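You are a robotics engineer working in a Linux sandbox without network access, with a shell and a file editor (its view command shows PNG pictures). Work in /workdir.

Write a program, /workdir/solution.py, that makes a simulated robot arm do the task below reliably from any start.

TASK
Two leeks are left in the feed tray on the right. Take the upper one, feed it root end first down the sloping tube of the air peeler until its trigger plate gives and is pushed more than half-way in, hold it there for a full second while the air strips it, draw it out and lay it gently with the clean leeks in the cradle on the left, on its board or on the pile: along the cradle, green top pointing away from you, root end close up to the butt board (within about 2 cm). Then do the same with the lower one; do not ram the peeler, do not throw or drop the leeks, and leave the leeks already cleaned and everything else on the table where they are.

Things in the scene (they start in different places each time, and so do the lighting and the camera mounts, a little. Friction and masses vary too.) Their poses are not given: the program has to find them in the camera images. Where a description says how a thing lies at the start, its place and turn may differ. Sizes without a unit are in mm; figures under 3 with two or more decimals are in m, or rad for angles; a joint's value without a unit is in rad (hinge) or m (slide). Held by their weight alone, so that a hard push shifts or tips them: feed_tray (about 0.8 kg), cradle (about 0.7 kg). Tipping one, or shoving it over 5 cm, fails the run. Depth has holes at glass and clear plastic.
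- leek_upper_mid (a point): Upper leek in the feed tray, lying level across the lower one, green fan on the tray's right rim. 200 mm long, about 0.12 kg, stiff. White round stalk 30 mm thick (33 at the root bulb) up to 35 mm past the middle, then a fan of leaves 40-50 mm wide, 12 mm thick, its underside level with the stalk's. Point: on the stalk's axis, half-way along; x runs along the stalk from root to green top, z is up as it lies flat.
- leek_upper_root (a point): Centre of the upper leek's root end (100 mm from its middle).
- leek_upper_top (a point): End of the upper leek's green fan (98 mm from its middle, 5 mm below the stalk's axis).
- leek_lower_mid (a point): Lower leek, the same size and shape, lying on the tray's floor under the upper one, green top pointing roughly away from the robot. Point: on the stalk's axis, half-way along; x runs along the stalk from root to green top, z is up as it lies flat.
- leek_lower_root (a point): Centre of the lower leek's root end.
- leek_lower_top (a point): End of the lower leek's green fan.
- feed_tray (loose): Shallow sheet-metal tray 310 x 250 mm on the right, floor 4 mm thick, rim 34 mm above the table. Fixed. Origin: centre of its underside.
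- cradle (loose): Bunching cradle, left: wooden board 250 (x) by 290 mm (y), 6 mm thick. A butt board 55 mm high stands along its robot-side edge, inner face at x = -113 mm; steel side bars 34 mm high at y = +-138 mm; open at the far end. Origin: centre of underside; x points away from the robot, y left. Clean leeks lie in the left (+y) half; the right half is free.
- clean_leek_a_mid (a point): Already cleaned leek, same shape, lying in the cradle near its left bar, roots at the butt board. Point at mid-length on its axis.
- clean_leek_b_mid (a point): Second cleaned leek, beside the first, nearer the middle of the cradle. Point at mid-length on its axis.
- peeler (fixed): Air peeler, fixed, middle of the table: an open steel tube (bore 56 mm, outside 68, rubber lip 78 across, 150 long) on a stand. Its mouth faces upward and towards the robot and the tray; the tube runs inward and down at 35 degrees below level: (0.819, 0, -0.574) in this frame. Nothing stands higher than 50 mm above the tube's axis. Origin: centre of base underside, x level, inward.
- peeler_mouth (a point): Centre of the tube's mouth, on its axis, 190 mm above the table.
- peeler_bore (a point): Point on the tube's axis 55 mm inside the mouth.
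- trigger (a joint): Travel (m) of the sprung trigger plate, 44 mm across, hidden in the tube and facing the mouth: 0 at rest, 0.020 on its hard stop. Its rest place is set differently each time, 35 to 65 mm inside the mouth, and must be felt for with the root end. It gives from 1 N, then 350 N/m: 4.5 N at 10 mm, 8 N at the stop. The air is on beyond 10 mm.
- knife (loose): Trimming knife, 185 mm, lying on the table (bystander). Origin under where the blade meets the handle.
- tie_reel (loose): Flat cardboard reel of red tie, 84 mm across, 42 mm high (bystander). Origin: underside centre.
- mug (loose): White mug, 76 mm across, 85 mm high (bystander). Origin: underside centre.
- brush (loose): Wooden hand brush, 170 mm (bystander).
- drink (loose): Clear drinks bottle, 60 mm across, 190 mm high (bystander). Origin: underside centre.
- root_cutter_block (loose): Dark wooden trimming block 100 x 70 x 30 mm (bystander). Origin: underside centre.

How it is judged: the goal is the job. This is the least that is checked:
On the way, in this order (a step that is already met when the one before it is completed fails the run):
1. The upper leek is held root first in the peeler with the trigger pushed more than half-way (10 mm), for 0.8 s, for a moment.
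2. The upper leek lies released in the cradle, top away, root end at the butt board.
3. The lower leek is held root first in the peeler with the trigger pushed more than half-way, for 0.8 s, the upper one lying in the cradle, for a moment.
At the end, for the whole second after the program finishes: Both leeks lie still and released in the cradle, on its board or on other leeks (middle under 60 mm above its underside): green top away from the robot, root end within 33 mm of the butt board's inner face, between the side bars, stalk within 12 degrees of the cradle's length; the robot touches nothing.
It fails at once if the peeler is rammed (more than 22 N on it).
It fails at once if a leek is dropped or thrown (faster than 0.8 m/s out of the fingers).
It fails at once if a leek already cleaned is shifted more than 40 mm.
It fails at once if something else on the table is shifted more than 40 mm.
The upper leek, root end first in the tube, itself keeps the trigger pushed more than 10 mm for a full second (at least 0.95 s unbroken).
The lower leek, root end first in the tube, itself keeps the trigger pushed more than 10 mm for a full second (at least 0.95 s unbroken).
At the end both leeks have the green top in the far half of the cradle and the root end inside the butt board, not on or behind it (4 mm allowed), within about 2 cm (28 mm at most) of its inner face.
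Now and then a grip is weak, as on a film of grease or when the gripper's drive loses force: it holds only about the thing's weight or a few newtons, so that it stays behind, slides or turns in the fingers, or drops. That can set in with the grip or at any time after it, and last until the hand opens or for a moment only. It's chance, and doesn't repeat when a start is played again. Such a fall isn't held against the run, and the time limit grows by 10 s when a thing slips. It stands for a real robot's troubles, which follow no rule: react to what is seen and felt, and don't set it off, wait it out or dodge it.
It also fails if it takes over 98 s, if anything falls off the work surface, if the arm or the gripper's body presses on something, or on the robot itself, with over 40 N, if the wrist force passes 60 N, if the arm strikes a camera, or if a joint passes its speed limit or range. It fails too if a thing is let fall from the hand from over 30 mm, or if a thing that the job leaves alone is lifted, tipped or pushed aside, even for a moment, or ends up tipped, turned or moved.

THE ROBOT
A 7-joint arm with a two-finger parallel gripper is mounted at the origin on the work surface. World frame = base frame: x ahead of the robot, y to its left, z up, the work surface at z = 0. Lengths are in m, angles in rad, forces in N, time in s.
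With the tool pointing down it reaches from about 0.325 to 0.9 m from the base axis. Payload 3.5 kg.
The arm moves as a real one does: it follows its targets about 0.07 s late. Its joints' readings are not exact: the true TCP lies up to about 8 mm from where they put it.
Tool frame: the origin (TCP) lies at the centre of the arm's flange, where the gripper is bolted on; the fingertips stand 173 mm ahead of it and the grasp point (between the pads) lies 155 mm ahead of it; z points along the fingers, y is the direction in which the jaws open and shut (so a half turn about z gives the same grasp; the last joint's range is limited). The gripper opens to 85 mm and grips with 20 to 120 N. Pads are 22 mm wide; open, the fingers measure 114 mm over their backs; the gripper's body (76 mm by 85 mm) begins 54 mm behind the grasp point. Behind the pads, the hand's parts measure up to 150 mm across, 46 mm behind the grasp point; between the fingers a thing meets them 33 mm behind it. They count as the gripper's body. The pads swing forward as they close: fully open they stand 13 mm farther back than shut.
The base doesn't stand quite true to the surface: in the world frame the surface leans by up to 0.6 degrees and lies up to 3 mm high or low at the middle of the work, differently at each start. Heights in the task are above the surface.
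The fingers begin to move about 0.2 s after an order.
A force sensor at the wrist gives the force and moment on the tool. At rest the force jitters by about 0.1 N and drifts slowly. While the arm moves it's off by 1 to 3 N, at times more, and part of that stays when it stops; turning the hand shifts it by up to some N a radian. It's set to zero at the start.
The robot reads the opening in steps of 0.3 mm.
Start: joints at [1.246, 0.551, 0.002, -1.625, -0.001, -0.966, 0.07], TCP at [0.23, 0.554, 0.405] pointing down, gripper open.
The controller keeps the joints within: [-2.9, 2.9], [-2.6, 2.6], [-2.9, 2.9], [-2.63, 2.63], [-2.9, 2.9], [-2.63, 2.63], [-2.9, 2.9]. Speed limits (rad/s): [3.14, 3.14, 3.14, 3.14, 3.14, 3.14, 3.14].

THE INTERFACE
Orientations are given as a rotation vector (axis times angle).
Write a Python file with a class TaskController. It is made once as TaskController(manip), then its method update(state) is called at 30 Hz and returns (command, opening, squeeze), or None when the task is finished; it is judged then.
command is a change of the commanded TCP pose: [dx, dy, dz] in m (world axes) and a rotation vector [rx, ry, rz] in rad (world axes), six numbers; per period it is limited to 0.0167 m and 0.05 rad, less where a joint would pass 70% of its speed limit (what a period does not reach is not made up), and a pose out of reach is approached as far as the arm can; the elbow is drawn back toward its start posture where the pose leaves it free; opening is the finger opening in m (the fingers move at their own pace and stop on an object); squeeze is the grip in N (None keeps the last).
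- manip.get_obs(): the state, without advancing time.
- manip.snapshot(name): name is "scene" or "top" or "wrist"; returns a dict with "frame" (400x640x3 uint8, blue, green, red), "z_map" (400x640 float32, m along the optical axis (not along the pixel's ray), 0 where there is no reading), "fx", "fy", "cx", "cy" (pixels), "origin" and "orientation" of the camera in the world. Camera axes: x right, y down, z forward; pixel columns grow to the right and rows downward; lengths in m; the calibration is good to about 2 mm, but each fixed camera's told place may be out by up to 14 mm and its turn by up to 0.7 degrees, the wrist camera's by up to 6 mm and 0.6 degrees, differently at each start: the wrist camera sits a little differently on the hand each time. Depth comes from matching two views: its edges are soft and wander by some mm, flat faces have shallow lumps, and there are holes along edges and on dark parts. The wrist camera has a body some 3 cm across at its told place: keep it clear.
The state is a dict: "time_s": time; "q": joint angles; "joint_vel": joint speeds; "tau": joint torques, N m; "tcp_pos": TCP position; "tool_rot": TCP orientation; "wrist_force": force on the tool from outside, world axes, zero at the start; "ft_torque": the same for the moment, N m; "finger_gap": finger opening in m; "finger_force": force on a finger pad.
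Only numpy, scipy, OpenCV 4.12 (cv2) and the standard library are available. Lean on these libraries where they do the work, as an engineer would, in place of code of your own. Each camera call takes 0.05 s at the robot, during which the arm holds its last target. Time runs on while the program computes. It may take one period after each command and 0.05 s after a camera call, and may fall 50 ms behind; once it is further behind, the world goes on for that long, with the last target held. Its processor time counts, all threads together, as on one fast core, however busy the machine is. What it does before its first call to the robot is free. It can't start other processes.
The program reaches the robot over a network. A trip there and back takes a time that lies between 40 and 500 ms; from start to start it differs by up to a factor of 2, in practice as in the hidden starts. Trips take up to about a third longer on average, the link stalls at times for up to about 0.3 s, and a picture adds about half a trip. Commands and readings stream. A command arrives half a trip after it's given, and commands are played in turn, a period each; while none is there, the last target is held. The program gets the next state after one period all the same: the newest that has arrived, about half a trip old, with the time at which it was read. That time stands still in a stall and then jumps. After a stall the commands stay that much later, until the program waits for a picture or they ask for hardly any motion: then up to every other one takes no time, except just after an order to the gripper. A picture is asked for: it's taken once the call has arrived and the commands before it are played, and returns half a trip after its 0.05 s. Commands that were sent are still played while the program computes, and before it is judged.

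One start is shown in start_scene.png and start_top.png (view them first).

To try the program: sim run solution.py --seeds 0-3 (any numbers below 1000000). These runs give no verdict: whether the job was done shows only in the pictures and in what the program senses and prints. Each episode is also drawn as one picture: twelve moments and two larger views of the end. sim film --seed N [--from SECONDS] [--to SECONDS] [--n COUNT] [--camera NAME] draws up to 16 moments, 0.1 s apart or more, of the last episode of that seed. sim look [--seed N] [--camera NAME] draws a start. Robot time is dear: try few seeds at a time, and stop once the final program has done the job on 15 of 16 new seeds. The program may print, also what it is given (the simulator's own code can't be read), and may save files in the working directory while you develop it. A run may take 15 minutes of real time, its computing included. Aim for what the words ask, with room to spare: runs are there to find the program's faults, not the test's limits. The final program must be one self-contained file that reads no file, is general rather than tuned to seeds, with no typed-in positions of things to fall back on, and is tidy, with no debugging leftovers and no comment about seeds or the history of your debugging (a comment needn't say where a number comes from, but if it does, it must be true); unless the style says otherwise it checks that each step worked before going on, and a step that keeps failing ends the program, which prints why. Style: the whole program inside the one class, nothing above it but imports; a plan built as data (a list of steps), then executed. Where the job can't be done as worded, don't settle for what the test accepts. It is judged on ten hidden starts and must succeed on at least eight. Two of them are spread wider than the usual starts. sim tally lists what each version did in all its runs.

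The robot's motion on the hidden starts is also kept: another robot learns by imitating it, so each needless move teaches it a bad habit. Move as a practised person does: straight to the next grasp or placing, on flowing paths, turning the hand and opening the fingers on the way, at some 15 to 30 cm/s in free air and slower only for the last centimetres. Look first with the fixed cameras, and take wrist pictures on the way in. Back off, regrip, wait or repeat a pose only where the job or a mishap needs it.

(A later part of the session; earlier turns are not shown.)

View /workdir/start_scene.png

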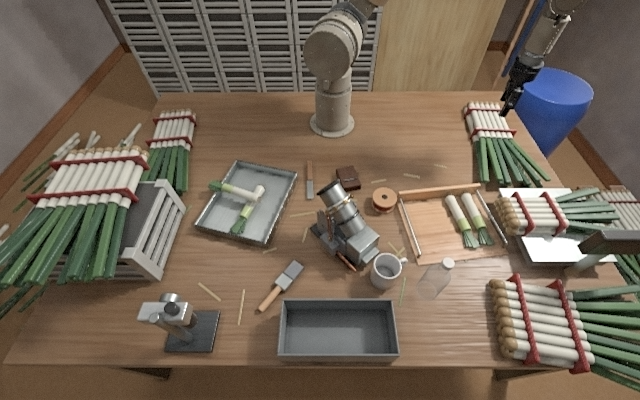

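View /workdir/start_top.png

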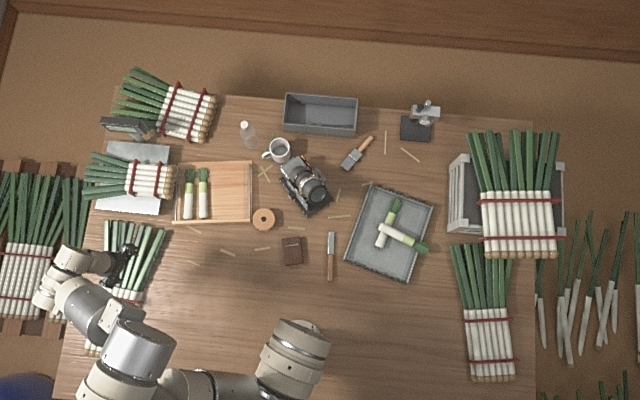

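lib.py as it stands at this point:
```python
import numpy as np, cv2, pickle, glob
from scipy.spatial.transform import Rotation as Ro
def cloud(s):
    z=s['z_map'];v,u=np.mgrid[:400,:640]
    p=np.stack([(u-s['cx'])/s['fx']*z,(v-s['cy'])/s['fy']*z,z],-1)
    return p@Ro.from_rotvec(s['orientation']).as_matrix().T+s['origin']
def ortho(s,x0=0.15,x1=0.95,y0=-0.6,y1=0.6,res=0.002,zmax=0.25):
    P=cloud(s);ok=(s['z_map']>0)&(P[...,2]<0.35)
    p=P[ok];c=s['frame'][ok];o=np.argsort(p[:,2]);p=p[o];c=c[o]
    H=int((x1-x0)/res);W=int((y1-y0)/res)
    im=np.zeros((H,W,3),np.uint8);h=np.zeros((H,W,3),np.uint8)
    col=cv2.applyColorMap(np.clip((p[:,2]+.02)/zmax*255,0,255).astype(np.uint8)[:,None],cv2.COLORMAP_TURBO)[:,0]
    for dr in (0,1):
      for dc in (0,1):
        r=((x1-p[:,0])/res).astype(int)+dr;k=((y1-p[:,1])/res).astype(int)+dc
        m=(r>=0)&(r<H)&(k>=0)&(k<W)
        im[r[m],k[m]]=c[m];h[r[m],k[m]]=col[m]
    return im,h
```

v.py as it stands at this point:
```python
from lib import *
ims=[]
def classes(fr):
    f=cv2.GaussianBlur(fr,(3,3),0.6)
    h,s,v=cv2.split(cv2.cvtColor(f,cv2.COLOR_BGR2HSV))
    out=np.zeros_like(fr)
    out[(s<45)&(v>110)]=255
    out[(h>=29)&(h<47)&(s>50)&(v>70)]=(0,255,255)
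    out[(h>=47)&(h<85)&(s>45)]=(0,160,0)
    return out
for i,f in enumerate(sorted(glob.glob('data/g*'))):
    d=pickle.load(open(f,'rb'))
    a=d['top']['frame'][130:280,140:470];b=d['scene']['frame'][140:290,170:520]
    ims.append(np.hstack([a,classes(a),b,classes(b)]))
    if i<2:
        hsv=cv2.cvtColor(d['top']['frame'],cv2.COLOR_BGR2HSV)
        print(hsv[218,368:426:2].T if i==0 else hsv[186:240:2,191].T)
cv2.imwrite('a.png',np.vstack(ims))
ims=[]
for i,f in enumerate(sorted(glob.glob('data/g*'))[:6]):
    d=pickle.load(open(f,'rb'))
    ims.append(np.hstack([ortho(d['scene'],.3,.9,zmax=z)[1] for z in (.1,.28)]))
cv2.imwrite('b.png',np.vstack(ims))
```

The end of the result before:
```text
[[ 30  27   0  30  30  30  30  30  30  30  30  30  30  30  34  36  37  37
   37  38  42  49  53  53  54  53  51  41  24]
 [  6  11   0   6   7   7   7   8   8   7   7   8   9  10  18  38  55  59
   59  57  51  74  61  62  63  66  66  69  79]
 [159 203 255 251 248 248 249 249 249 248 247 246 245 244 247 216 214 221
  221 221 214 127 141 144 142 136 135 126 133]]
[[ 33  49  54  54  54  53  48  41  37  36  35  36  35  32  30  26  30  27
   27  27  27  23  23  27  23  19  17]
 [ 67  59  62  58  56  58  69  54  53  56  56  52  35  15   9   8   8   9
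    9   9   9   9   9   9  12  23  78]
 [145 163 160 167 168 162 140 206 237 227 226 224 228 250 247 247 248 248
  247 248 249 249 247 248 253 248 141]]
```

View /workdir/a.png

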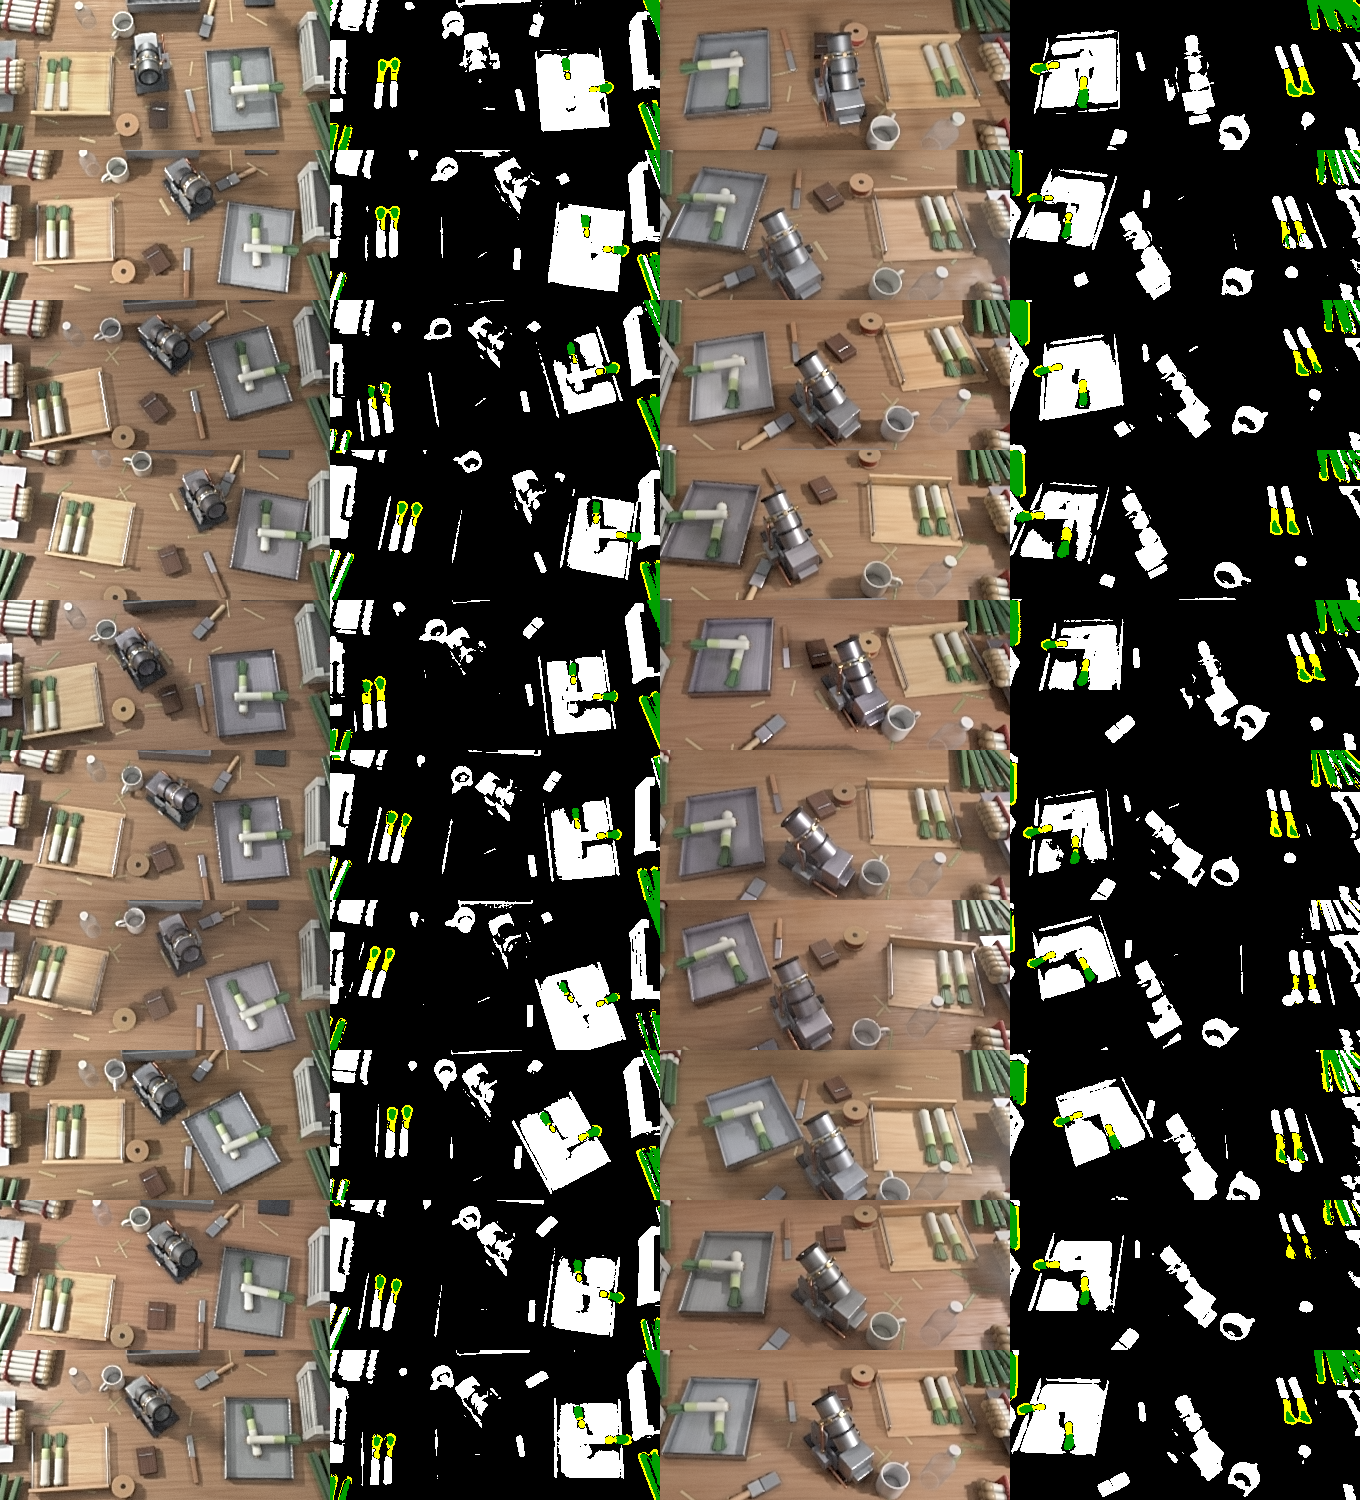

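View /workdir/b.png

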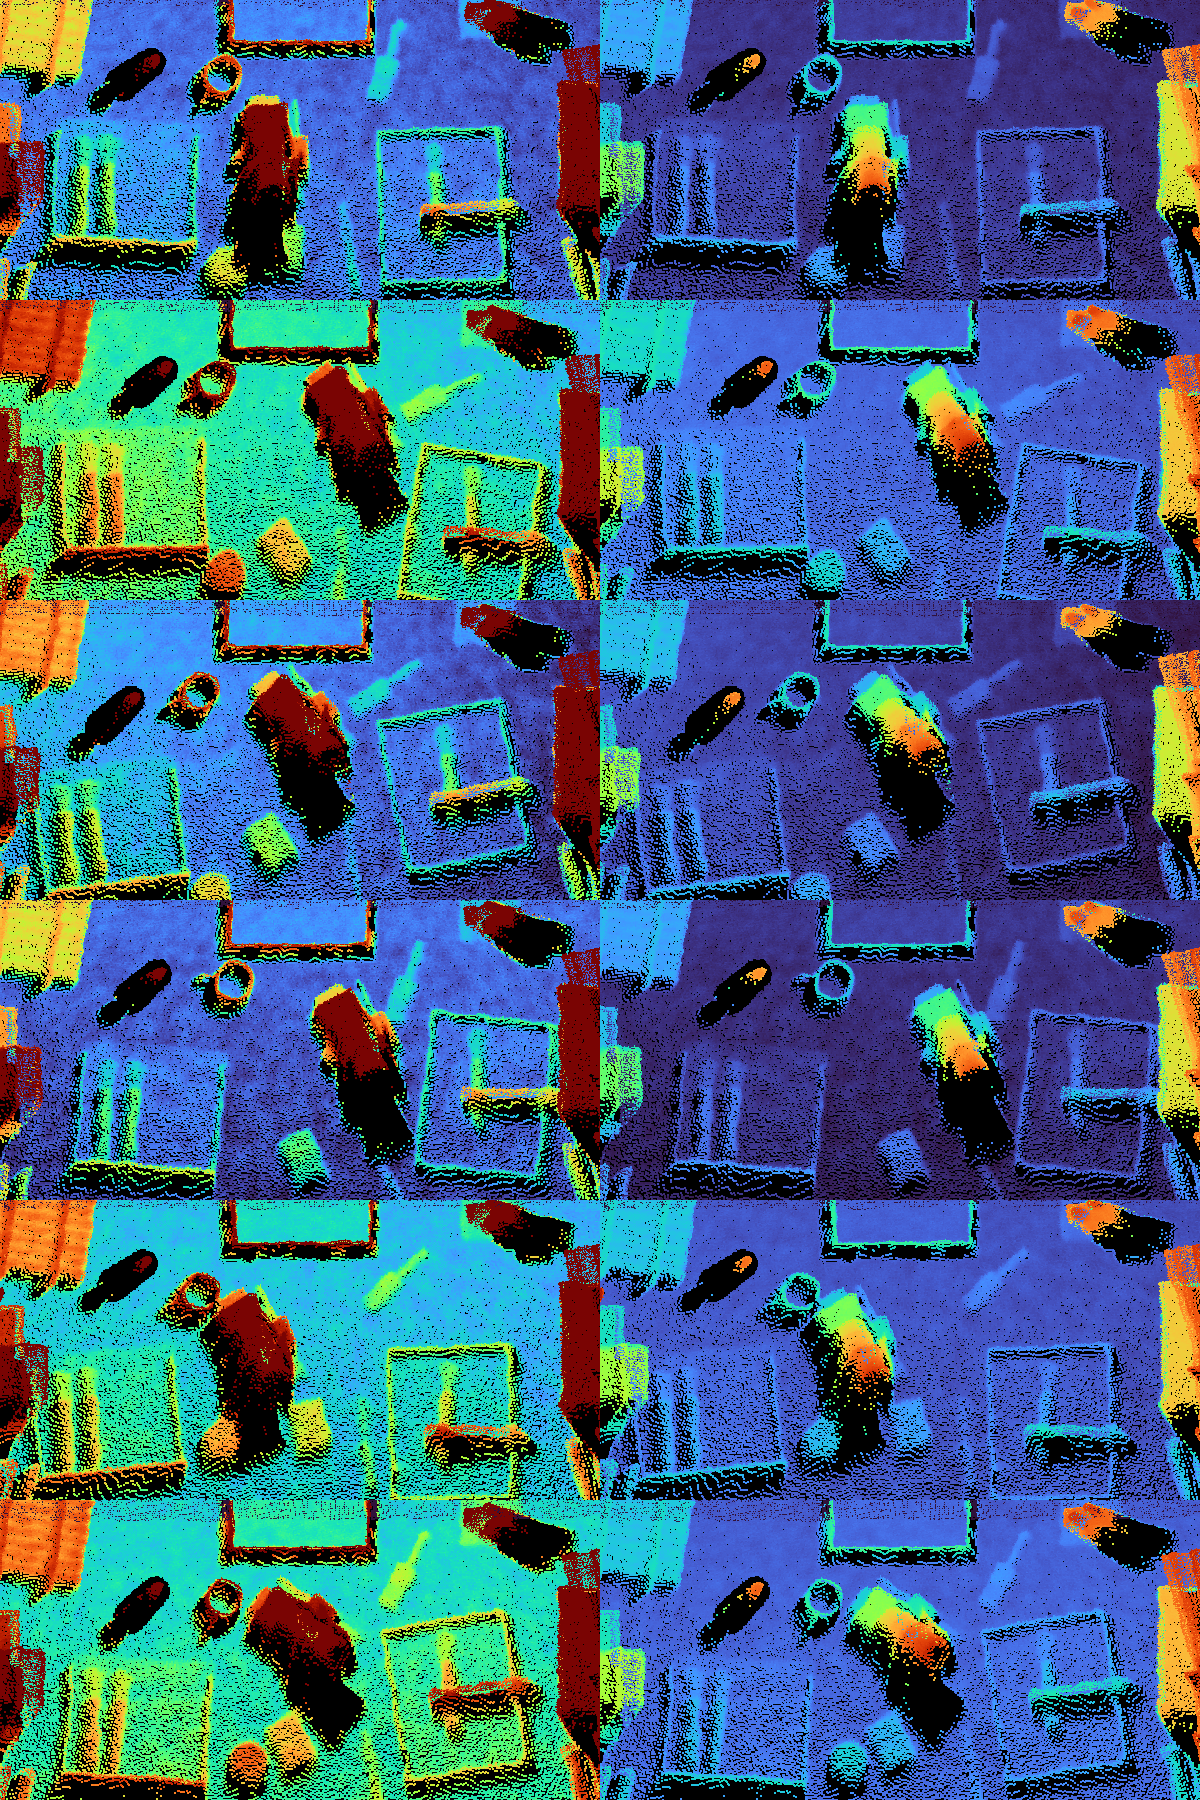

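```bash
cd /workdir; cat > base.py <<'E'
import cv2
import numpy as np
from scipy.optimize import least_squares
from scipy.spatial.transform import Rotation


class TaskController:
    DT = 1 / 30
    GRIP = np.array([0.0, 0.0, 0.161])
    SLOPE = np.radians(35)

    def __init__(self, manip):
        self.manip = manip
        self.opening, self.squeeze = 0.085, 60.0
        self.mount_shift = np.zeros(3)
        self.steps = self.execute()

    def update(self, state):
        self.state = state
        command = next(self.steps, None)
        return None if command is None else (command, self.opening, self.squeeze)

    @staticmethod
    def wrap(angle):
        return (angle + np.pi) % (2 * np.pi) - np.pi

    @staticmethod
    def direction(heading, slope=0.0):
        return np.array([np.cos(heading) * np.cos(slope), np.sin(heading) * np.cos(slope), -np.sin(slope)])

    @staticmethod
    def attitude(pose):
        pose = np.asarray(pose)
        return Rotation.from_euler("ZYX", np.stack([pose[..., 3], pose[..., 4], np.pi + 0 * pose[..., 3]], -1))

    def measured_pose(self):
        turn = Rotation.from_rotvec(self.state["tool_rot"])
        yaw, pitch, _ = turn.as_euler("ZYX")
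        q = self.state["q"]
        near = q[0] - q[6]
        return np.r_[self.state["tcp_pos"] + turn.apply(self.GRIP), near + self.wrap(yaw - near), pitch]

    def trajectory(self, legs, ease=0.45):
        poses, times = [self.pose], [0.0]
        for pose, speed in legs:
            step = pose - poses[-1]
            times.append(times[-1] + max(np.linalg.norm(step[:3]) / speed, np.linalg.norm(step[3:]) / 1.35, 1e-3))
            poses.append(pose)
        window = np.hanning(int(ease / self.DT) + 2)[1:-1]
        ticks = np.arange(2 - len(window), np.ceil(times[-1] / self.DT) + len(window)) * self.DT
        return np.stack([np.convolve(np.interp(ticks, times, c), window / window.sum(), "valid") for c in np.transpose(poses)], 1)

    def command_to(self, pose):
        old, new = self.attitude(self.pose), self.attitude(pose)
        shift = pose[:3] - new.apply(self.GRIP) - self.pose[:3] + old.apply(self.GRIP)
        self.pose = pose
        return np.r_[shift, (new * old.inv()).as_rotvec()]

    def move(self, legs):
        for pose in self.trajectory(legs):
            yield self.command_to(pose)

    def look(self, name):
        shot = self.manip.snapshot(name)
        self.state = self.manip.get_obs()
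        return self.view(shot, name)

    def view(self, shot, name):
        turn = Rotation.from_rotvec(shot["orientation"]).as_matrix()
        depth = shot["z_map"]
        rows, cols = np.indices(depth.shape, np.float32)
        rays = np.dstack([(cols - shot["cx"]) / shot["fx"], (rows - shot["cy"]) / shot["fy"], np.ones_like(depth)]).astype(np.float32)
        points = cv2.transform(rays * depth[..., None], np.c_[turn, shot["origin"]])
        view = dict(shot, turn=turn, points=points, valid=depth > 0)
        if name != "wrist":
            self.level(view)
        return view

    def level(self, view):
        p = view["points"][::4, ::4][view["valid"][::4, ::4]]
        p = p[(abs(p[:, 2]) < 0.04) & (abs(p[:, 0] - 0.5) < 0.35) & (abs(p[:, 1]) < 0.6)]
        basis, keep = np.c_[p[:, :2], np.ones(len(p))], np.ones(len(p), bool)
        for _ in range(6):
            plane = np.linalg.lstsq(basis[keep], p[keep, 2], rcond=None)[0]
            error = abs(p[:, 2] - basis @ plane)
            keep = error < 2.7 * np.median(error[keep])
        points = view["points"]
        points[..., 2] -= points[..., 0] * plane[0] + points[..., 1] * plane[1] + plane[2]

    @staticmethod
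    def project(view, points):
        local = (points - view["origin"]) @ view["turn"]
        return (local[..., 0] / local[..., 2] * view["fx"] + view["cx"], local[..., 1] / local[..., 2] * view["fy"] + view["cy"])

    def find_leeks(self, view):
        blue, green, red = cv2.split(cv2.GaussianBlur(view["frame"], (3, 3), 0.6).astype(np.float32) + 1)
        greenness = np.clip(((green - np.maximum(red, blue)) / green + 0.01) / 0.05, 0, 1)
        paleness = np.clip((0.22 - (np.maximum(red, green) - blue) / green) / 0.08, 0, 1) * (1 - greenness)
        points = view["points"]
        seeds = points[(greenness > 0.6) & view["valid"]]
        seeds = seeds[(seeds[:, 2] > 0.008) & (seeds[:, 2] < 0.27) & (abs(seeds[:, 0] - 0.55) < 0.33) & (abs(seeds[:, 1]) < 0.58)]
        seeds = seeds[np.unique(np.floor(seeds[:, :2] / 0.007) @ [1, 1000], return_index=True)[1]]
        parts = [(np.linspace(-0.105, -0.03, 6), (-0.007, 0.007)), ((-0.012, 0.0, 0.012), (-0.007, 0.007)),
                 ((0.028, 0.048, 0.068), (-0.01, 0.01)), ((-0.01, 0.01), (-0.025, 0.025)),
                 (np.linspace(-0.105, -0.03, 6), (-0.025, 0.025))]
        maps = np.dstack([greenness, paleness, green])

        def score(centres, headings):
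            u, v = self.project(view, centres)
            du, dv = [np.array(self.project(view, centres + 0.01 * e)) - (u, v) for e in np.eye(3)[:2]]
            seen = []
            for along, across in parts:
                s, t = [g.ravel() / 0.01 for g in np.meshgrid(along, across)]
                x = np.outer(s, np.cos(headings)) - np.outer(t, np.sin(headings))
                y = np.outer(s, np.sin(headings)) + np.outer(t, np.cos(headings))
                at = [(c[:, None] + du[k][:, None] * x.ravel() + dv[k][:, None] * y.ravel()).astype(np.float32) for k, c in enumerate((u, v))]
                seen.append(cv2.remap(maps, *at, cv2.INTER_LINEAR).reshape(len(u), len(s), len(headings), 3).mean(1))
            stalk, band, fan, band_side, stalk_side = seen
            darker = np.clip((1 - fan[..., 2] / (band[..., 2] + 1)) / 0.3, 0, 1)
            brighter = np.clip(1.2 - stalk_side[..., 2] / (stalk[..., 2] + 1), 0, 0.6) / 0.6
            return stalk[..., 1] * band[..., 0] * fan[..., 0] * (1 - band_side[..., 0]) * darker * (0.5 + 0.5 * brighter)

        leeks = []
        if not len(seeds):
            return leeks
        headings = np.radians(np.arange(0, 360, 10))
        scores = score(seeds, headings)
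        while scores.max() > 0.12 and len(leeks) < 8:
            i, j = np.unravel_index(scores.argmax(), scores.shape)
            close = np.linalg.norm(seeds - seeds[i], axis=1) < 0.03
            scores[close] = 0
            centres = seeds[i] + 0.002 * np.mgrid[-4:5, -4:5, 0:1].reshape(3, -1).T
            fine = headings[j] + np.radians(np.arange(-10, 11, 2))
            s = score(centres, fine)
            weight = np.clip(s - 0.8 * s.max(), 0, None)
            centre = np.average(centres, 0, weight.sum(1))
            axis = self.direction(np.average(fine, 0, weight.sum(0)))
            centre[2] = np.median(seeds[np.linalg.norm(seeds - centre, axis=1) < 0.016, 2]) - 0.012
            leeks.append(dict(mid=centre - 0.018 * axis, axis=axis, score=s.max()))
        return leeks

    def find_peeler(self, view):
        points = view["points"]
        tall = view["valid"] & (abs(points[..., 2] - 0.195) < 0.045) & (abs(points[..., 0] - 0.6) < 0.25) & (abs(points[..., 1]) < 0.35)
        _, labels, stats, _ = cv2.connectedComponentsWithStats(tall.astype(np.uint8))
        p = points[labels == 1 + stats[1:, cv2.CC_STAT_AREA].argmax()].astype(float)
        gradient = np.linalg.lstsq(np.c_[p[:, :2], np.ones(len(p))], p[:, 2], rcond=None)[0]
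        heading = np.arctan2(-gradient[1], -gradient[0])
        start = np.median(p, 0) - 0.05 * self.direction(heading)

        def error(x):
            return np.linalg.norm(np.cross(p - (x[0], x[1], 0.19), self.direction(x[2], self.SLOPE)), axis=1) - 0.034
        fit = least_squares(error, [start[0], start[1], heading], loss="cauchy", f_scale=0.003, x_scale=[1, 1, 10])
        return dict(mouth=np.r_[fit.x[:2], 0.19], heading=fit.x[2], inl=np.mean(abs(fit.fun) < 0.005), n=len(p))
E
cat > v.py <<'E'
from lib import *
import time
from base import TaskController as T
c=T(None)
for i,f in enumerate(sorted(glob.glob('data/g*'))):
    d=pickle.load(open(f,'rb'));print(f)
    for n in('top','scene'):
        t=time.time();v=c.view(d[n],n);t1=time.time();L=c.find_leeks(v);t2=time.time()
        print(' ',n,'%.3f %.3f'%(t1-t,t2-t1),c.find_peeler(v))
        for l in sorted(L,key=lambda l:l['mid'][1]): print('     ',l['mid'].round(3),round(np.degrees(np.arctan2(l['axis'][1],l['axis'][0]))),'%.2f'%l['score'])
E
OMP_NUM_THREADS=1 python3 v.py
```

```text
Traceback (most recent call last):
  File "/workdir/v.py", line 4, in <module>
    c=T(None)
  File "/workdir/base.py", line 16, in __init__
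    self.steps = self.execute()
                 ^^^^^^^^^^^^
AttributeError: 'TaskController' object has no attribute 'execute'
```

```bash
cd /workdir; sed -i 's/^c=T(None)/T.execute=lambda s:None\nc=T(None)/' v.py; OMP_NUM_THREADS=1 python3 v.py | sed 's/np.float64//g'
```

```text
data/g0_875.pkl
  top 0.014 0.033 {'mouth': array([0.49375421, 0.07443775, 0.19      ]), 'heading': (0.022907134501365195), 'inl': (0.6829268292682927), 'n': 615}
      [ 0.576 -0.562  0.175] -58 0.26
      [ 0.506 -0.327  0.01 ] -137 0.15
      [ 0.468 -0.304  0.018] -93 0.19
      [ 0.469 -0.299  0.048] -88 0.25
      [ 0.51  -0.246  0.016] 1 0.22
      [ 0.497 -0.23   0.001] -15 0.21
      [0.53  0.406 0.016] -2 0.40
      [0.52  0.458 0.015] -6 0.54
  scene 0.006 0.023 {'mouth': array([0.51120342, 0.05397164, 0.19      ]), 'heading': (0.07036472245704373), 'inl': (0.8220164609053497), 'n': 972}
      [ 0.418 -0.573  0.045] -150 0.30
      [ 0.461 -0.535  0.033] -166 0.33
      [ 0.487 -0.519  0.073] -173 0.31
      [ 0.473 -0.344 -0.   ] -84 0.45
      [ 0.492 -0.327  0.045] -84 0.33
      [ 0.53  -0.265  0.019] 2 0.55
      [0.553 0.377 0.017] -3 0.59
      [0.543 0.427 0.024] -7 0.67
data/g1_874.pkl
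  top 0.005 0.020 {'mouth': array([ 0.60457683, -0.14813743,  0.19      ]), 'heading': (0.6382811222510313), 'inl': (0.6735042735042736), 'n': 585}
      [ 0.709 -0.534  0.141] -61 0.22
      [ 0.432 -0.391  0.014] -74 0.26
      [ 0.444 -0.387  0.045] -95 0.48
      [ 0.485 -0.343  0.016] -4 0.43
      [ 0.495 -0.323 -0.003] -25 0.28
      [0.541 0.372 0.012] 0 0.49
      [0.537 0.418 0.014] 2 0.75
      [0.199 0.58  0.224] -19 0.24
  scene 0.004 0.021 {'mouth': array([ 0.59556199, -0.14095457,  0.19      ]), 'heading': (0.5634071707287801), 'inl': (0.783363802559415), 'n': 1094}
      [ 0.44  -0.54   0.033] -163 0.27
      [ 0.493 -0.52   0.137] 164 0.21
      [ 0.365 -0.417  0.006] -52 0.32
      [ 0.386 -0.403  0.02 ] -58 0.32
      [ 0.431 -0.385  0.05 ] -88 0.39
      [ 0.467 -0.34   0.017] -1 0.38
      [0.512 0.377 0.022] -2 0.57
      [0.51  0.425 0.019] 0 0.71
data/g2_1250.pkl
  top 0.006 0.022 {'mouth': array([ 0.61372459, -0.06640535,  0.19      ]), 'heading': (0.7253953674688799), 'inl': (0.7294938917975567), 'n': 573}
      [ 0.42  -0.514  0.032] -102 0.23
      [ 0.547 -0.375  0.011] -81 0.44
      [ 0.538 -0.368  0.04 ] -81 0.48
      [ 0.581 -0.325  0.002] 28 0.25
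      [ 0.573 -0.301  0.022] 6 0.44
      [0.472 0.412 0.013] 5 0.55
      [0.491 0.42  0.003] 7 0.39
      [0.46  0.462 0.017] 6 0.65
  scene 0.004 0.024 {'mouth': array([ 0.58945801, -0.05557046,  0.19      ]), 'heading': (0.7091153012252307), 'inl': (0.8057142857142857), 'n': 1050}
      [ 0.465 -0.597  0.134] 108 0.59
      [ 0.451 -0.521  0.025] -163 0.37
      [ 0.476 -0.505  0.119] -151 0.30
      [ 0.529 -0.355  0.047] -74 0.77
      [ 0.551 -0.292  0.019] 7 0.43
      [ 0.574 -0.287  0.021] 5 0.82
      [0.46  0.411 0.019] 4 0.45
      [0.45 0.46 0.02] 3 0.65
data/g3_1249.pkl
  top 0.004 0.021 {'mouth': array([ 0.59157549, -0.10211067,  0.19      ]), 'heading': (-1.8220304549879462), 'inl': (0.3654545454545455), 'n': 550}
      [ 0.493 -0.546  0.099] 85 0.37
      [ 0.408 -0.534  0.027] -107 0.30
      [ 0.518 -0.437  0.018] -92 0.72
      [ 0.512 -0.433  0.037] -92 0.74
      [ 0.548 -0.365  0.012] -3 0.70
      [0.489 0.319 0.023] -8 0.54
      [0.49  0.371 0.024] -5 0.72
      [0.388 0.574 0.043] 172 0.26
  scene 0.005 0.024 {'mouth': array([ 0.54618732, -0.14841819,  0.19      ]), 'heading': (0.4926028855548678), 'inl': (0.8654266958424508), 'n': 914}
      [ 0.44  -0.548  0.034] -172 0.31
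      [ 0.464 -0.526  0.093] -159 0.31
      [ 0.497 -0.517  0.039] 42 0.40
      [ 0.484 -0.513  0.132] -150 0.30
      [ 0.526 -0.416  0.05 ] -86 0.99
      [ 0.56  -0.346  0.015] -1 0.93
      [0.501 0.327 0.02 ] -8 0.62
      [0.498 0.38  0.017] -7 0.67
data/g4_1252.pkl
  top 0.006 0.027 {'mouth': array([0.52795243, 0.05676216, 0.19      ]), 'heading': (0.40903703561663274), 'inl': (0.6959706959706959), 'n': 546}
      [ 0.702 -0.533  0.133] -58 0.24
      [ 0.592 -0.526  0.139] -30 0.14
      [ 0.424 -0.365  0.037] -97 0.34
      [ 0.422 -0.339  0.048] -95 0.64
      [ 0.471 -0.285  0.011] -7 0.56
      [0.472 0.422 0.023] 1 0.92
      [0.465 0.478 0.015] 1 0.82
      [0.365 0.536 0.029] 123 0.20
  scene 0.005 0.024 {'mouth': array([0.5360454 , 0.05076563, 0.19      ]), 'heading': (0.44278008161401844), 'inl': (0.8159831756046267), 'n': 951}
      [ 0.442 -0.551  0.024] -162 0.40
      [ 0.482 -0.526  0.136] -149 0.33
      [ 0.792 -0.512  0.183] -89 0.30
      [ 0.429 -0.374  0.034] -87 0.49
      [ 0.442 -0.348  0.046] -89 0.86
      [ 0.488 -0.289  0.019] -6 0.92
      [0.48  0.417 0.022] -1 0.69
      [0.47  0.468 0.02 ] 0 0.90
data/g5_1251.pkl
  top 0.010 0.020 {'mouth': array([ 0.58548592, -0.07358755,  0.19      ]), 'heading': (0.9316319337568573), 'inl': (0.6930147058823529), 'n': 544}
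      [ 0.584 -0.583  0.162] 18 0.19
      [ 0.384 -0.514  0.029] -96 0.18
      [ 0.521 -0.367  0.015] -83 0.76
      [ 0.511 -0.357  0.04 ] -84 0.82
      [ 0.535 -0.292  0.014] 3 0.74
      [ 0.557 -0.291  0.001] 3 0.43
      [0.465 0.365 0.015] -10 0.40
      [0.468 0.407 0.026] -5 0.70
  scene 0.004 0.026 {'mouth': array([ 0.5901389, -0.0703294,  0.19     ]), 'heading': (0.9128400774254128), 'inl': (0.8243761996161229), 'n': 1042}
      [ 0.402 -0.572  0.056] -153 0.32
      [ 0.466 -0.539  0.123] 166 0.29
      [ 0.725 -0.521  0.177] -81 0.25
      [ 0.512 -0.38   0.037] -74 0.61
      [ 0.524 -0.362  0.051] -77 0.83
      [ 0.546 -0.293  0.021] 5 0.83
      [0.467 0.366 0.02 ] -9 0.38
      [0.468 0.417 0.019] -6 0.61
data/g6_1757.pkl
  top 0.007 0.020 {'mouth': array([ 0.58488438, -0.10400086,  0.19      ]), 'heading': (0.5652777328436961), 'inl': (0.7024221453287197), 'n': 578}
      [ 0.706 -0.532  0.165] -58 0.18
      [ 0.446 -0.396  0.026] -65 0.53
      [ 0.431 -0.377  0.013] -59 0.54
      [ 0.436 -0.376  0.054] -65 0.80
      [ 0.445 -0.296  0.018] 25 0.76
      [ 0.46  -0.289  0.008] 24 0.49
      [0.551 0.405 0.018] -14 0.50
      [0.55  0.457 0.02 ] -11 0.86
  scene 0.005 0.019 {'mouth': array([ 0.59511606, -0.09328897,  0.19      ]), 'heading': (0.4587370969889793), 'inl': (0.8225352112676056), 'n': 1065}
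      [ 0.42  -0.571  0.045] -155 0.33
      [ 0.443 -0.552  0.072] -155 0.34
      [ 0.465 -0.534  0.104] -152 0.33
      [ 0.484 -0.519  0.125] -152 0.32
      [ 0.442 -0.386  0.042] -56 0.70
      [ 0.453 -0.371  0.046] -59 0.84
      [ 0.464 -0.284  0.021] 23 0.77
      [0.287 0.57  0.026] 162 0.25
data/g7_1763.pkl
  top 0.004 0.019 {'mouth': array([ 0.60352704, -0.04514082,  0.19      ]), 'heading': (0.54105755705016), 'inl': (0.7037037037037037), 'n': 540}
      [ 0.708 -0.545  0.137] -61 0.22
      [ 0.475 -0.323  0.01 ] -72 0.60
      [ 0.509 -0.321  0.005] -116 0.19
      [ 0.469 -0.313  0.042] -72 0.61
      [ 0.494 -0.234  0.018] 21 0.35
      [ 0.499 -0.204  0.008] -10 0.28
      [0.552 0.318 0.02 ] -8 0.61
      [0.547 0.372 0.016] -4 0.85
  scene 0.004 0.021 {'mouth': array([ 0.6085162 , -0.03563901,  0.19      ]), 'heading': (0.5726352576313454), 'inl': (0.8479052823315119), 'n': 1098}
      [ 0.447 -0.552  0.023] -163 0.28
      [ 0.476 -0.528  0.108] -154 0.29
      [ 0.449 -0.323  0.028] -33 0.36
      [ 0.487 -0.301  0.048] -66 0.45
      [ 0.498 -0.229  0.019] 16 0.53
      [ 0.522 -0.224  0.021] 21 0.71
      [0.573 0.315 0.02 ] -7 0.50
      [0.565 0.37  0.017] -5 0.58
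data/g8_1760.pkl
  top 0.004 0.020 {'mouth': array([ 0.57325401, -0.06039361,  0.19      ]), 'heading': (0.7868252389339339), 'inl': (0.68), 'n': 625}
      [ 0.704 -0.529  0.159] -58 0.24
      [ 0.5   -0.357  0.052] -97 0.36
      [ 0.556 -0.299  0.004] 1 0.24
      [ 0.533 -0.291  0.011] 6 0.35
      [ 0.521 -0.291  0.031] 3 0.41
      [0.402 0.381 0.024] -5 0.44
      [0.409 0.437 0.018] 2 0.70
      [0.43  0.443 0.009] 2 0.46
  scene 0.005 0.023 {'mouth': array([ 0.55906348, -0.05498414,  0.19      ]), 'heading': (0.741538540283596), 'inl': (0.7985143918291551), 'n': 1077}
      [ 0.572 -0.58   0.169] 12 0.23
      [ 0.378 -0.577  0.005] -163 0.31
      [ 0.41  -0.552  0.049] -162 0.31
      [ 0.449 -0.541  0.085] 165 0.29
      [ 0.468 -0.508  0.128] -151 0.30
      [ 0.451 -0.375  0.023] -52 0.21
      [ 0.497 -0.349  0.048] -93 0.60
      [ 0.535 -0.28   0.02 ] 2 0.83
data/g9_1765.pkl
  top 0.012 0.025 {'mouth': array([0.57015134, 0.00485946, 0.19      ]), 'heading': (0.7156324317924916), 'inl': (0.6509274873524452), 'n': 593}
      [ 0.491 -0.489  0.031] 113 0.30
      [ 0.492 -0.409  0.024] -94 0.29
      [ 0.485 -0.393  0.044] -93 0.40
      [ 0.494 -0.388  0.017] -92 0.34
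      [ 0.53  -0.323  0.013] 5 0.32
      [0.456 0.403 0.016] -4 0.36
      [0.45  0.451 0.024] -2 0.73
      [0.471 0.458 0.004] -1 0.49
  scene 0.005 0.037 {'mouth': array([0.54801227, 0.01344226, 0.19      ]), 'heading': (0.5615397094139434), 'inl': (0.8430173292558614), 'n': 981}
      [ 0.408 -0.565  0.057] -149 0.32
      [ 0.429 -0.539  0.013] -162 0.50
      [ 0.439 -0.535  0.095] -153 0.33
      [ 0.433 -0.404  0.021] -57 0.35
      [ 0.484 -0.382  0.047] -87 0.47
      [ 0.523 -0.313  0.018] 7 0.59
      [0.443 0.402 0.021] -4 0.51
      [0.436 0.451 0.018] -3 0.82
```

```bash
cd /workdir; python3 - <<'E'
s=open('base.py').read()
i=s.index('    def find_leeks');
s=s[:i]+'''    @staticmethod
    def ramp(value, low, high):
        return np.clip((value - low) / (high - low), 0, 1)

    @staticmethod
    def colours(view):
        blue, green, red = cv2.split(cv2.GaussianBlur(view["frame"], (3, 3), 0.6).astype(np.float32) + 1)
        return np.dstack([1 - (red + blue) / (2 * green), (red - blue) / green, green, blue])

    def find_leeks(self, view):
        maps, points = self.colours(view), view["points"]
        seeds = points[(maps[..., 0] > 0.08) & (abs(maps[..., 1] - 0.2) < 0.13) & view["valid"]]
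        seeds = seeds[(abs(seeds[:, 2] - 0.14) < 0.13) & (abs(seeds[:, 0] - 0.55) < 0.33) & (abs(seeds[:, 1]) < 0.58)]
        seeds = seeds[np.unique(np.floor(seeds[:, :2] / 0.007) @ [1, 1000], return_index=True)[1]]
        white = np.linspace(-0.108, -0.028, 6)
        parts = [(white, (-0.008, 0.008)), (white, (-0.024, 0.024)),
                 ((-0.012, 0.0, 0.012), (-0.008, 0.008)), ((-0.01, 0.01), (-0.025, 0.025)),
                 ((0.027, 0.048, 0.07), (-0.011, 0.011)), ((0.095, 0.11), (-0.011, 0.011))]

        def score(centres, headings):
            pixel = self.project(view, centres)
            dx, dy = [100 * (self.project(view, centres + 0.01 * e) - pixel) for e in np.eye(3)[:2]]
            seen = []
            for along, across in parts:
                offsets = np.outer(np.add.outer(along, 1j * np.array(across)), np.exp(1j * headings))
                at = pixel[:, None] + dx[:, None] * offsets.real.reshape(-1, 1) + dy[:, None] * offsets.imag.reshape(-1, 1)
                found = cv2.remap(maps, at.astype(np.float32), None, cv2.INTER_LINEAR, borderMode=cv2.BORDER_REPLICATE)
                seen.append(found.reshape(len(centres), *offsets.shape, 4).mean(1).transpose(2, 0, 1))
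            stalk, beside_stalk, band, beside_band, fan, beyond = seen
            cues = [(band[0] - np.maximum(stalk[0], beside_band[0]) - 0.01) / 0.06,
                    (fan[0] - np.maximum(stalk[0], beyond[0]) - 0.02) / 0.09,
                    (0.92 - fan[2] / band[2]) / 0.18,
                    (band[2] / stalk[2] - 0.65) / 0.1,
                    (0.24 - abs(stalk[1])) / 0.08,
                    (1.02 - beside_stalk[3] / stalk[3]) / 0.15]
            return np.tanh(np.clip(cues, 0, None)).prod(0)

        leeks = []
        if not len(seeds):
            return leeks
        headings = np.radians(np.arange(0, 360, 10))
        scores, pixels = score(seeds, headings), self.project(view, seeds)
        while scores.max() > 0.15 and len(leeks) < 6:
            i, j = np.unravel_index(scores.argmax(), scores.shape)
            apart = np.linalg.norm(pixels - pixels[i], axis=1) * np.linalg.norm(seeds[i] - view["origin"]) / view["fx"]
            scores[apart < 0.033] = 0
            centres = np.median(seeds[apart < 0.012], 0) + 0.002 * np.mgrid[-5:6, -5:6, 0:1].reshape(3, -1).T
            fine = headings[j] + np.radians(np.arange(-10, 11, 2))
            local = score(centres, fine)
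            weight = np.clip(local - 0.85 * local.max(), 1e-9, None)
            axis = self.direction(np.average(fine, 0, weight.sum(0)))
            mid = np.average(centres, 0, weight.sum(1)) - 0.018 * axis - (0, 0, 0.008)
            leeks.append(dict(mid=mid, axis=axis, score=local.max()))
        return leeks

    def find_peeler(self, view):
        points = view["points"]
        tall = view["valid"] & (abs(points[..., 2] - 0.195) < 0.045) & (abs(points[..., 0] - 0.6) < 0.25) & (abs(points[..., 1]) < 0.35)
        _, labels, stats, _ = cv2.connectedComponentsWithStats(tall.astype(np.uint8))
        p = points[labels == 1 + stats[1:, cv2.CC_STAT_AREA].argmax()][::2].astype(float)

        def error(x):
            return np.linalg.norm(np.cross(p - (x[0], x[1], 0.19), self.direction(x[2], self.SLOPE)), axis=1) - 0.034
        fits = [least_squares(error, np.r_[(np.median(p, 0) - 0.06 * self.direction(h))[:2], h], loss="cauchy", f_scale=0.003, x_scale=[1, 1, 10]) for h in np.radians([-10, 30, 70])]
        fit = min(fits, key=lambda f: f.cost)
        return dict(mouth=np.r_[fit.x[:2], 0.19], heading=fit.x[2], inl=np.mean(abs(fit.fun) < 0.005), n=len(p))
'''
s=s.replace('''return (local[..., 0] / local[..., 2] * view["fx"] + view["cx"], local[..., 1] / local[..., 2] * view["fy"] + view["cy"])''','''return local[..., :2] / local[..., 2:] * (view["fx"], view["fy"]) + (view["cx"], view["cy"])''')
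open('base.py','w').write(s)
E
OMP_NUM_THREADS=1 python3 v.py | sed 's/np.float64//g'
```

```text
data/g0_875.pkl
  top 0.010 0.050 {'mouth': array([0.49308328, 0.07399312, 0.19      ]), 'heading': (0.04705318067380978), 'inl': (0.6688311688311688), 'n': 308}
      [ 0.469 -0.315  0.044] -91 0.74
      [ 0.505 -0.243  0.02 ] 1 0.59
      [0.524 0.405 0.021] -2 0.58
      [0.521 0.457 0.022] -6 0.59
  scene 0.005 0.041 {'mouth': array([0.51140994, 0.05439338, 0.19      ]), 'heading': (0.05956086967587303), 'inl': (0.8189300411522634), 'n': 486}
      [ 0.804 -0.522  0.199] -90 0.29
      [ 0.497 -0.334  0.049] -86 0.70
      [ 0.536 -0.264  0.022] 1 0.79
      [0.55  0.377 0.019] -3 0.65
      [0.546 0.425 0.028] -7 0.64
data/g1_874.pkl
  top 0.006 0.030 {'mouth': array([ 0.60437079, -0.14770182,  0.19      ]), 'heading': (0.6302202472737559), 'inl': (0.6655290102389079), 'n': 293}
      [ 0.445 -0.389  0.049] -95 0.79
      [ 0.49  -0.339  0.018] -3 0.74
      [0.547 0.372 0.015] -4 0.45
      [0.549 0.422 0.018] 4 0.41
  scene 0.004 0.030 {'mouth': array([ 0.59562107, -0.14115828,  0.19      ]), 'heading': (0.5655764990981328), 'inl': (0.7751371115173674), 'n': 547}
      [ 0.429 -0.391  0.051] -84 0.61
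      [ 0.474 -0.341  0.021] 0 0.68
      [0.51  0.377 0.021] -3 0.47
      [0.505 0.431 0.017] 2 0.46
data/g2_1250.pkl
  top 0.004 0.034 {'mouth': array([ 0.61443333, -0.06673843,  0.19      ]), 'heading': (0.7267306612260527), 'inl': (0.7317073170731707), 'n': 287}
      [ 0.538 -0.372  0.044] -81 0.78
      [ 0.575 -0.303  0.024] 7 0.69
      [0.472 0.411 0.017] 5 0.56
      [0.46  0.463 0.02 ] 7 0.55
  scene 0.005 0.048 {'mouth': array([ 0.58957919, -0.05605918,  0.19      ]), 'heading': (0.7140927059514868), 'inl': (0.8019047619047619), 'n': 525}
      [ 0.391 -0.588  0.051] 101 0.29
      [ 0.773 -0.515  0.195] -57 0.25
      [ 0.532 -0.353  0.05 ] -75 0.72
      [ 0.57  -0.285  0.025] 3 0.65
      [0.455 0.409 0.023] 3 0.45
      [0.448 0.461 0.026] 5 0.62
data/g3_1249.pkl
  top 0.004 0.035 {'mouth': array([ 0.54381625, -0.16136426,  0.19      ]), 'heading': (0.44044381764837814), 'inl': (0.6436363636363637), 'n': 275}
      [ 0.514 -0.437  0.038] -92 0.80
      [ 0.55  -0.365  0.018] -3 0.60
      [0.492 0.319 0.027] -9 0.58
      [0.491 0.373 0.025] -6 0.55
      [0.39  0.548 0.015] -161 0.31
      [0.395 0.575 0.037] 169 0.35
  scene 0.005 0.047 {'mouth': array([ 0.5460399 , -0.14817538,  0.19      ]), 'heading': (0.4891670941588155), 'inl': (0.8555798687089715), 'n': 457}
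      [ 0.492 -0.517  0.043] 44 0.55
      [ 0.525 -0.412  0.054] -86 0.80
      [ 0.558 -0.346  0.019] -1 0.80
      [0.501 0.326 0.026] -8 0.58
      [0.498 0.381 0.021] -5 0.58
      [0.309 0.552 0.031] 160 0.23
data/g4_1252.pkl
  top 0.006 0.039 {'mouth': array([0.52814324, 0.0572074 , 0.19      ]), 'heading': (0.3915141293193779), 'inl': (0.6776556776556777), 'n': 273}
      [ 0.424 -0.343  0.049] -96 0.75
      [ 0.472 -0.283  0.017] -7 0.68
      [0.473 0.423 0.028] 0 0.62
      [0.467 0.476 0.022] 3 0.66
      [0.389 0.56  0.02 ] -161 0.49
  scene 0.004 0.040 {'mouth': array([0.53583878, 0.0509028 , 0.19      ]), 'heading': (0.4413010654578553), 'inl': (0.8214285714285714), 'n': 476}
      [ 0.794 -0.527  0.196] -89 0.50
      [ 0.438 -0.353  0.049] -89 0.79
      [ 0.488 -0.288  0.024] -6 0.80
      [0.478 0.42  0.022] -1 0.54
      [0.468 0.472 0.024] 1 0.61
      [0.218 0.576 0.03 ] -7 0.38
data/g5_1251.pkl
  top 0.005 0.034 {'mouth': array([ 0.58573309, -0.07389411,  0.19      ]), 'heading': (0.9430593475634665), 'inl': (0.7058823529411765), 'n': 272}
      [ 0.512 -0.358  0.046] -84 0.74
      [ 0.533 -0.291  0.014] 3 0.68
      [0.47  0.362 0.02 ] -11 0.51
      [0.474 0.411 0.028] -4 0.42
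      [0.384 0.559 0.02 ] -162 0.31
  scene 0.005 0.050 {'mouth': array([ 0.58990027, -0.07021673,  0.19      ]), 'heading': (0.9064735017433455), 'inl': (0.817658349328215), 'n': 521}
      [ 0.766 -0.534  0.197] -58 0.39
      [ 0.521 -0.362  0.056] -77 0.76
      [ 0.541 -0.292  0.026] 4 0.72
      [0.461 0.367 0.024] -8 0.56
      [0.466 0.418 0.024] -4 0.60
data/g6_1757.pkl
  top 0.005 0.036 {'mouth': array([ 0.58529537, -0.10425964,  0.19      ]), 'heading': (0.5598176597824561), 'inl': (0.6955017301038062), 'n': 289}
      [ 0.437 -0.378  0.052] -65 0.63
      [ 0.441 -0.296  0.021] 25 0.64
      [0.547 0.404 0.023] -14 0.69
      [0.55  0.457 0.024] -11 0.70
  scene 0.004 0.044 {'mouth': array([ 0.59511563, -0.09339866,  0.19      ]), 'heading': (0.4600763763464531), 'inl': (0.8255159474671669), 'n': 533}
      [ 0.431 -0.581  0.048] 159 0.36
      [ 0.78  -0.527  0.198] -53 0.44
      [ 0.447 -0.37   0.05 ] -58 0.75
      [ 0.455 -0.285  0.025] 20 0.66
      [0.551 0.414 0.024] -16 0.38
      [0.555 0.469 0.022] -10 0.47
data/g7_1763.pkl
  top 0.005 0.032 {'mouth': array([ 0.60303964, -0.0453962 ,  0.19      ]), 'heading': (0.5410463114368207), 'inl': (0.6962962962962963), 'n': 270}
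      [ 0.472 -0.317  0.039] -72 0.77
      [ 0.5   -0.231  0.018] 22 0.70
      [0.553 0.318 0.02 ] -8 0.67
      [0.548 0.373 0.02 ] -5 0.69
  scene 0.005 0.046 {'mouth': array([ 0.60848165, -0.03560015,  0.19      ]), 'heading': (0.5713216841469492), 'inl': (0.8451730418943534), 'n': 549}
      [ 0.788 -0.532  0.199] -60 0.32
      [ 0.49  -0.306  0.048] -66 0.67
      [ 0.521 -0.224  0.024] 21 0.62
      [0.569 0.315 0.023] -7 0.52
      [0.564 0.369 0.021] -5 0.52
      [0.395 0.582 0.046] -147 0.23
data/g8_1760.pkl
  top 0.007 0.027 {'mouth': array([ 0.57291936, -0.06069558,  0.19      ]), 'heading': (0.8006114194126247), 'inl': (0.6869009584664537), 'n': 313}
      [ 0.5   -0.361  0.056] -97 0.79
      [ 0.54  -0.292  0.018] 3 0.76
      [0.402 0.382 0.025] -4 0.63
      [0.412 0.44  0.019] 2 0.60
  scene 0.004 0.053 {'mouth': array([ 0.55909366, -0.05492355,  0.19      ]), 'heading': (0.7392073882035619), 'inl': (0.8089053803339518), 'n': 539}
      [ 0.763 -0.523  0.196] -58 0.31
      [ 0.492 -0.352  0.048] -94 0.65
      [ 0.531 -0.279  0.024] 2 0.71
      [0.393 0.397 0.024] -6 0.29
      [0.401 0.451 0.027] -1 0.30
data/g9_1765.pkl
  top 0.005 0.042 {'mouth': array([0.57013312, 0.00483081, 0.19      ]), 'heading': (0.7193068645477536), 'inl': (0.6599326599326599), 'n': 297}
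      [ 0.486 -0.396  0.047] -93 0.75
      [ 0.533 -0.319  0.02 ] 6 0.70
      [0.455 0.404 0.02 ] -4 0.63
      [0.452 0.452 0.029] -1 0.62
      [0.41  0.566 0.016] -161 0.27
  scene 0.004 0.041 {'mouth': array([0.54780217, 0.01390499, 0.19      ]), 'heading': (0.5548843330932913), 'inl': (0.835030549898167), 'n': 491}
      [ 0.782 -0.514  0.193] -88 0.31
      [ 0.477 -0.389  0.051] -87 0.71
      [ 0.521 -0.313  0.022] 6 0.74
      [0.439 0.401 0.026] -4 0.58
      [0.435 0.456 0.019] -1 0.68
```

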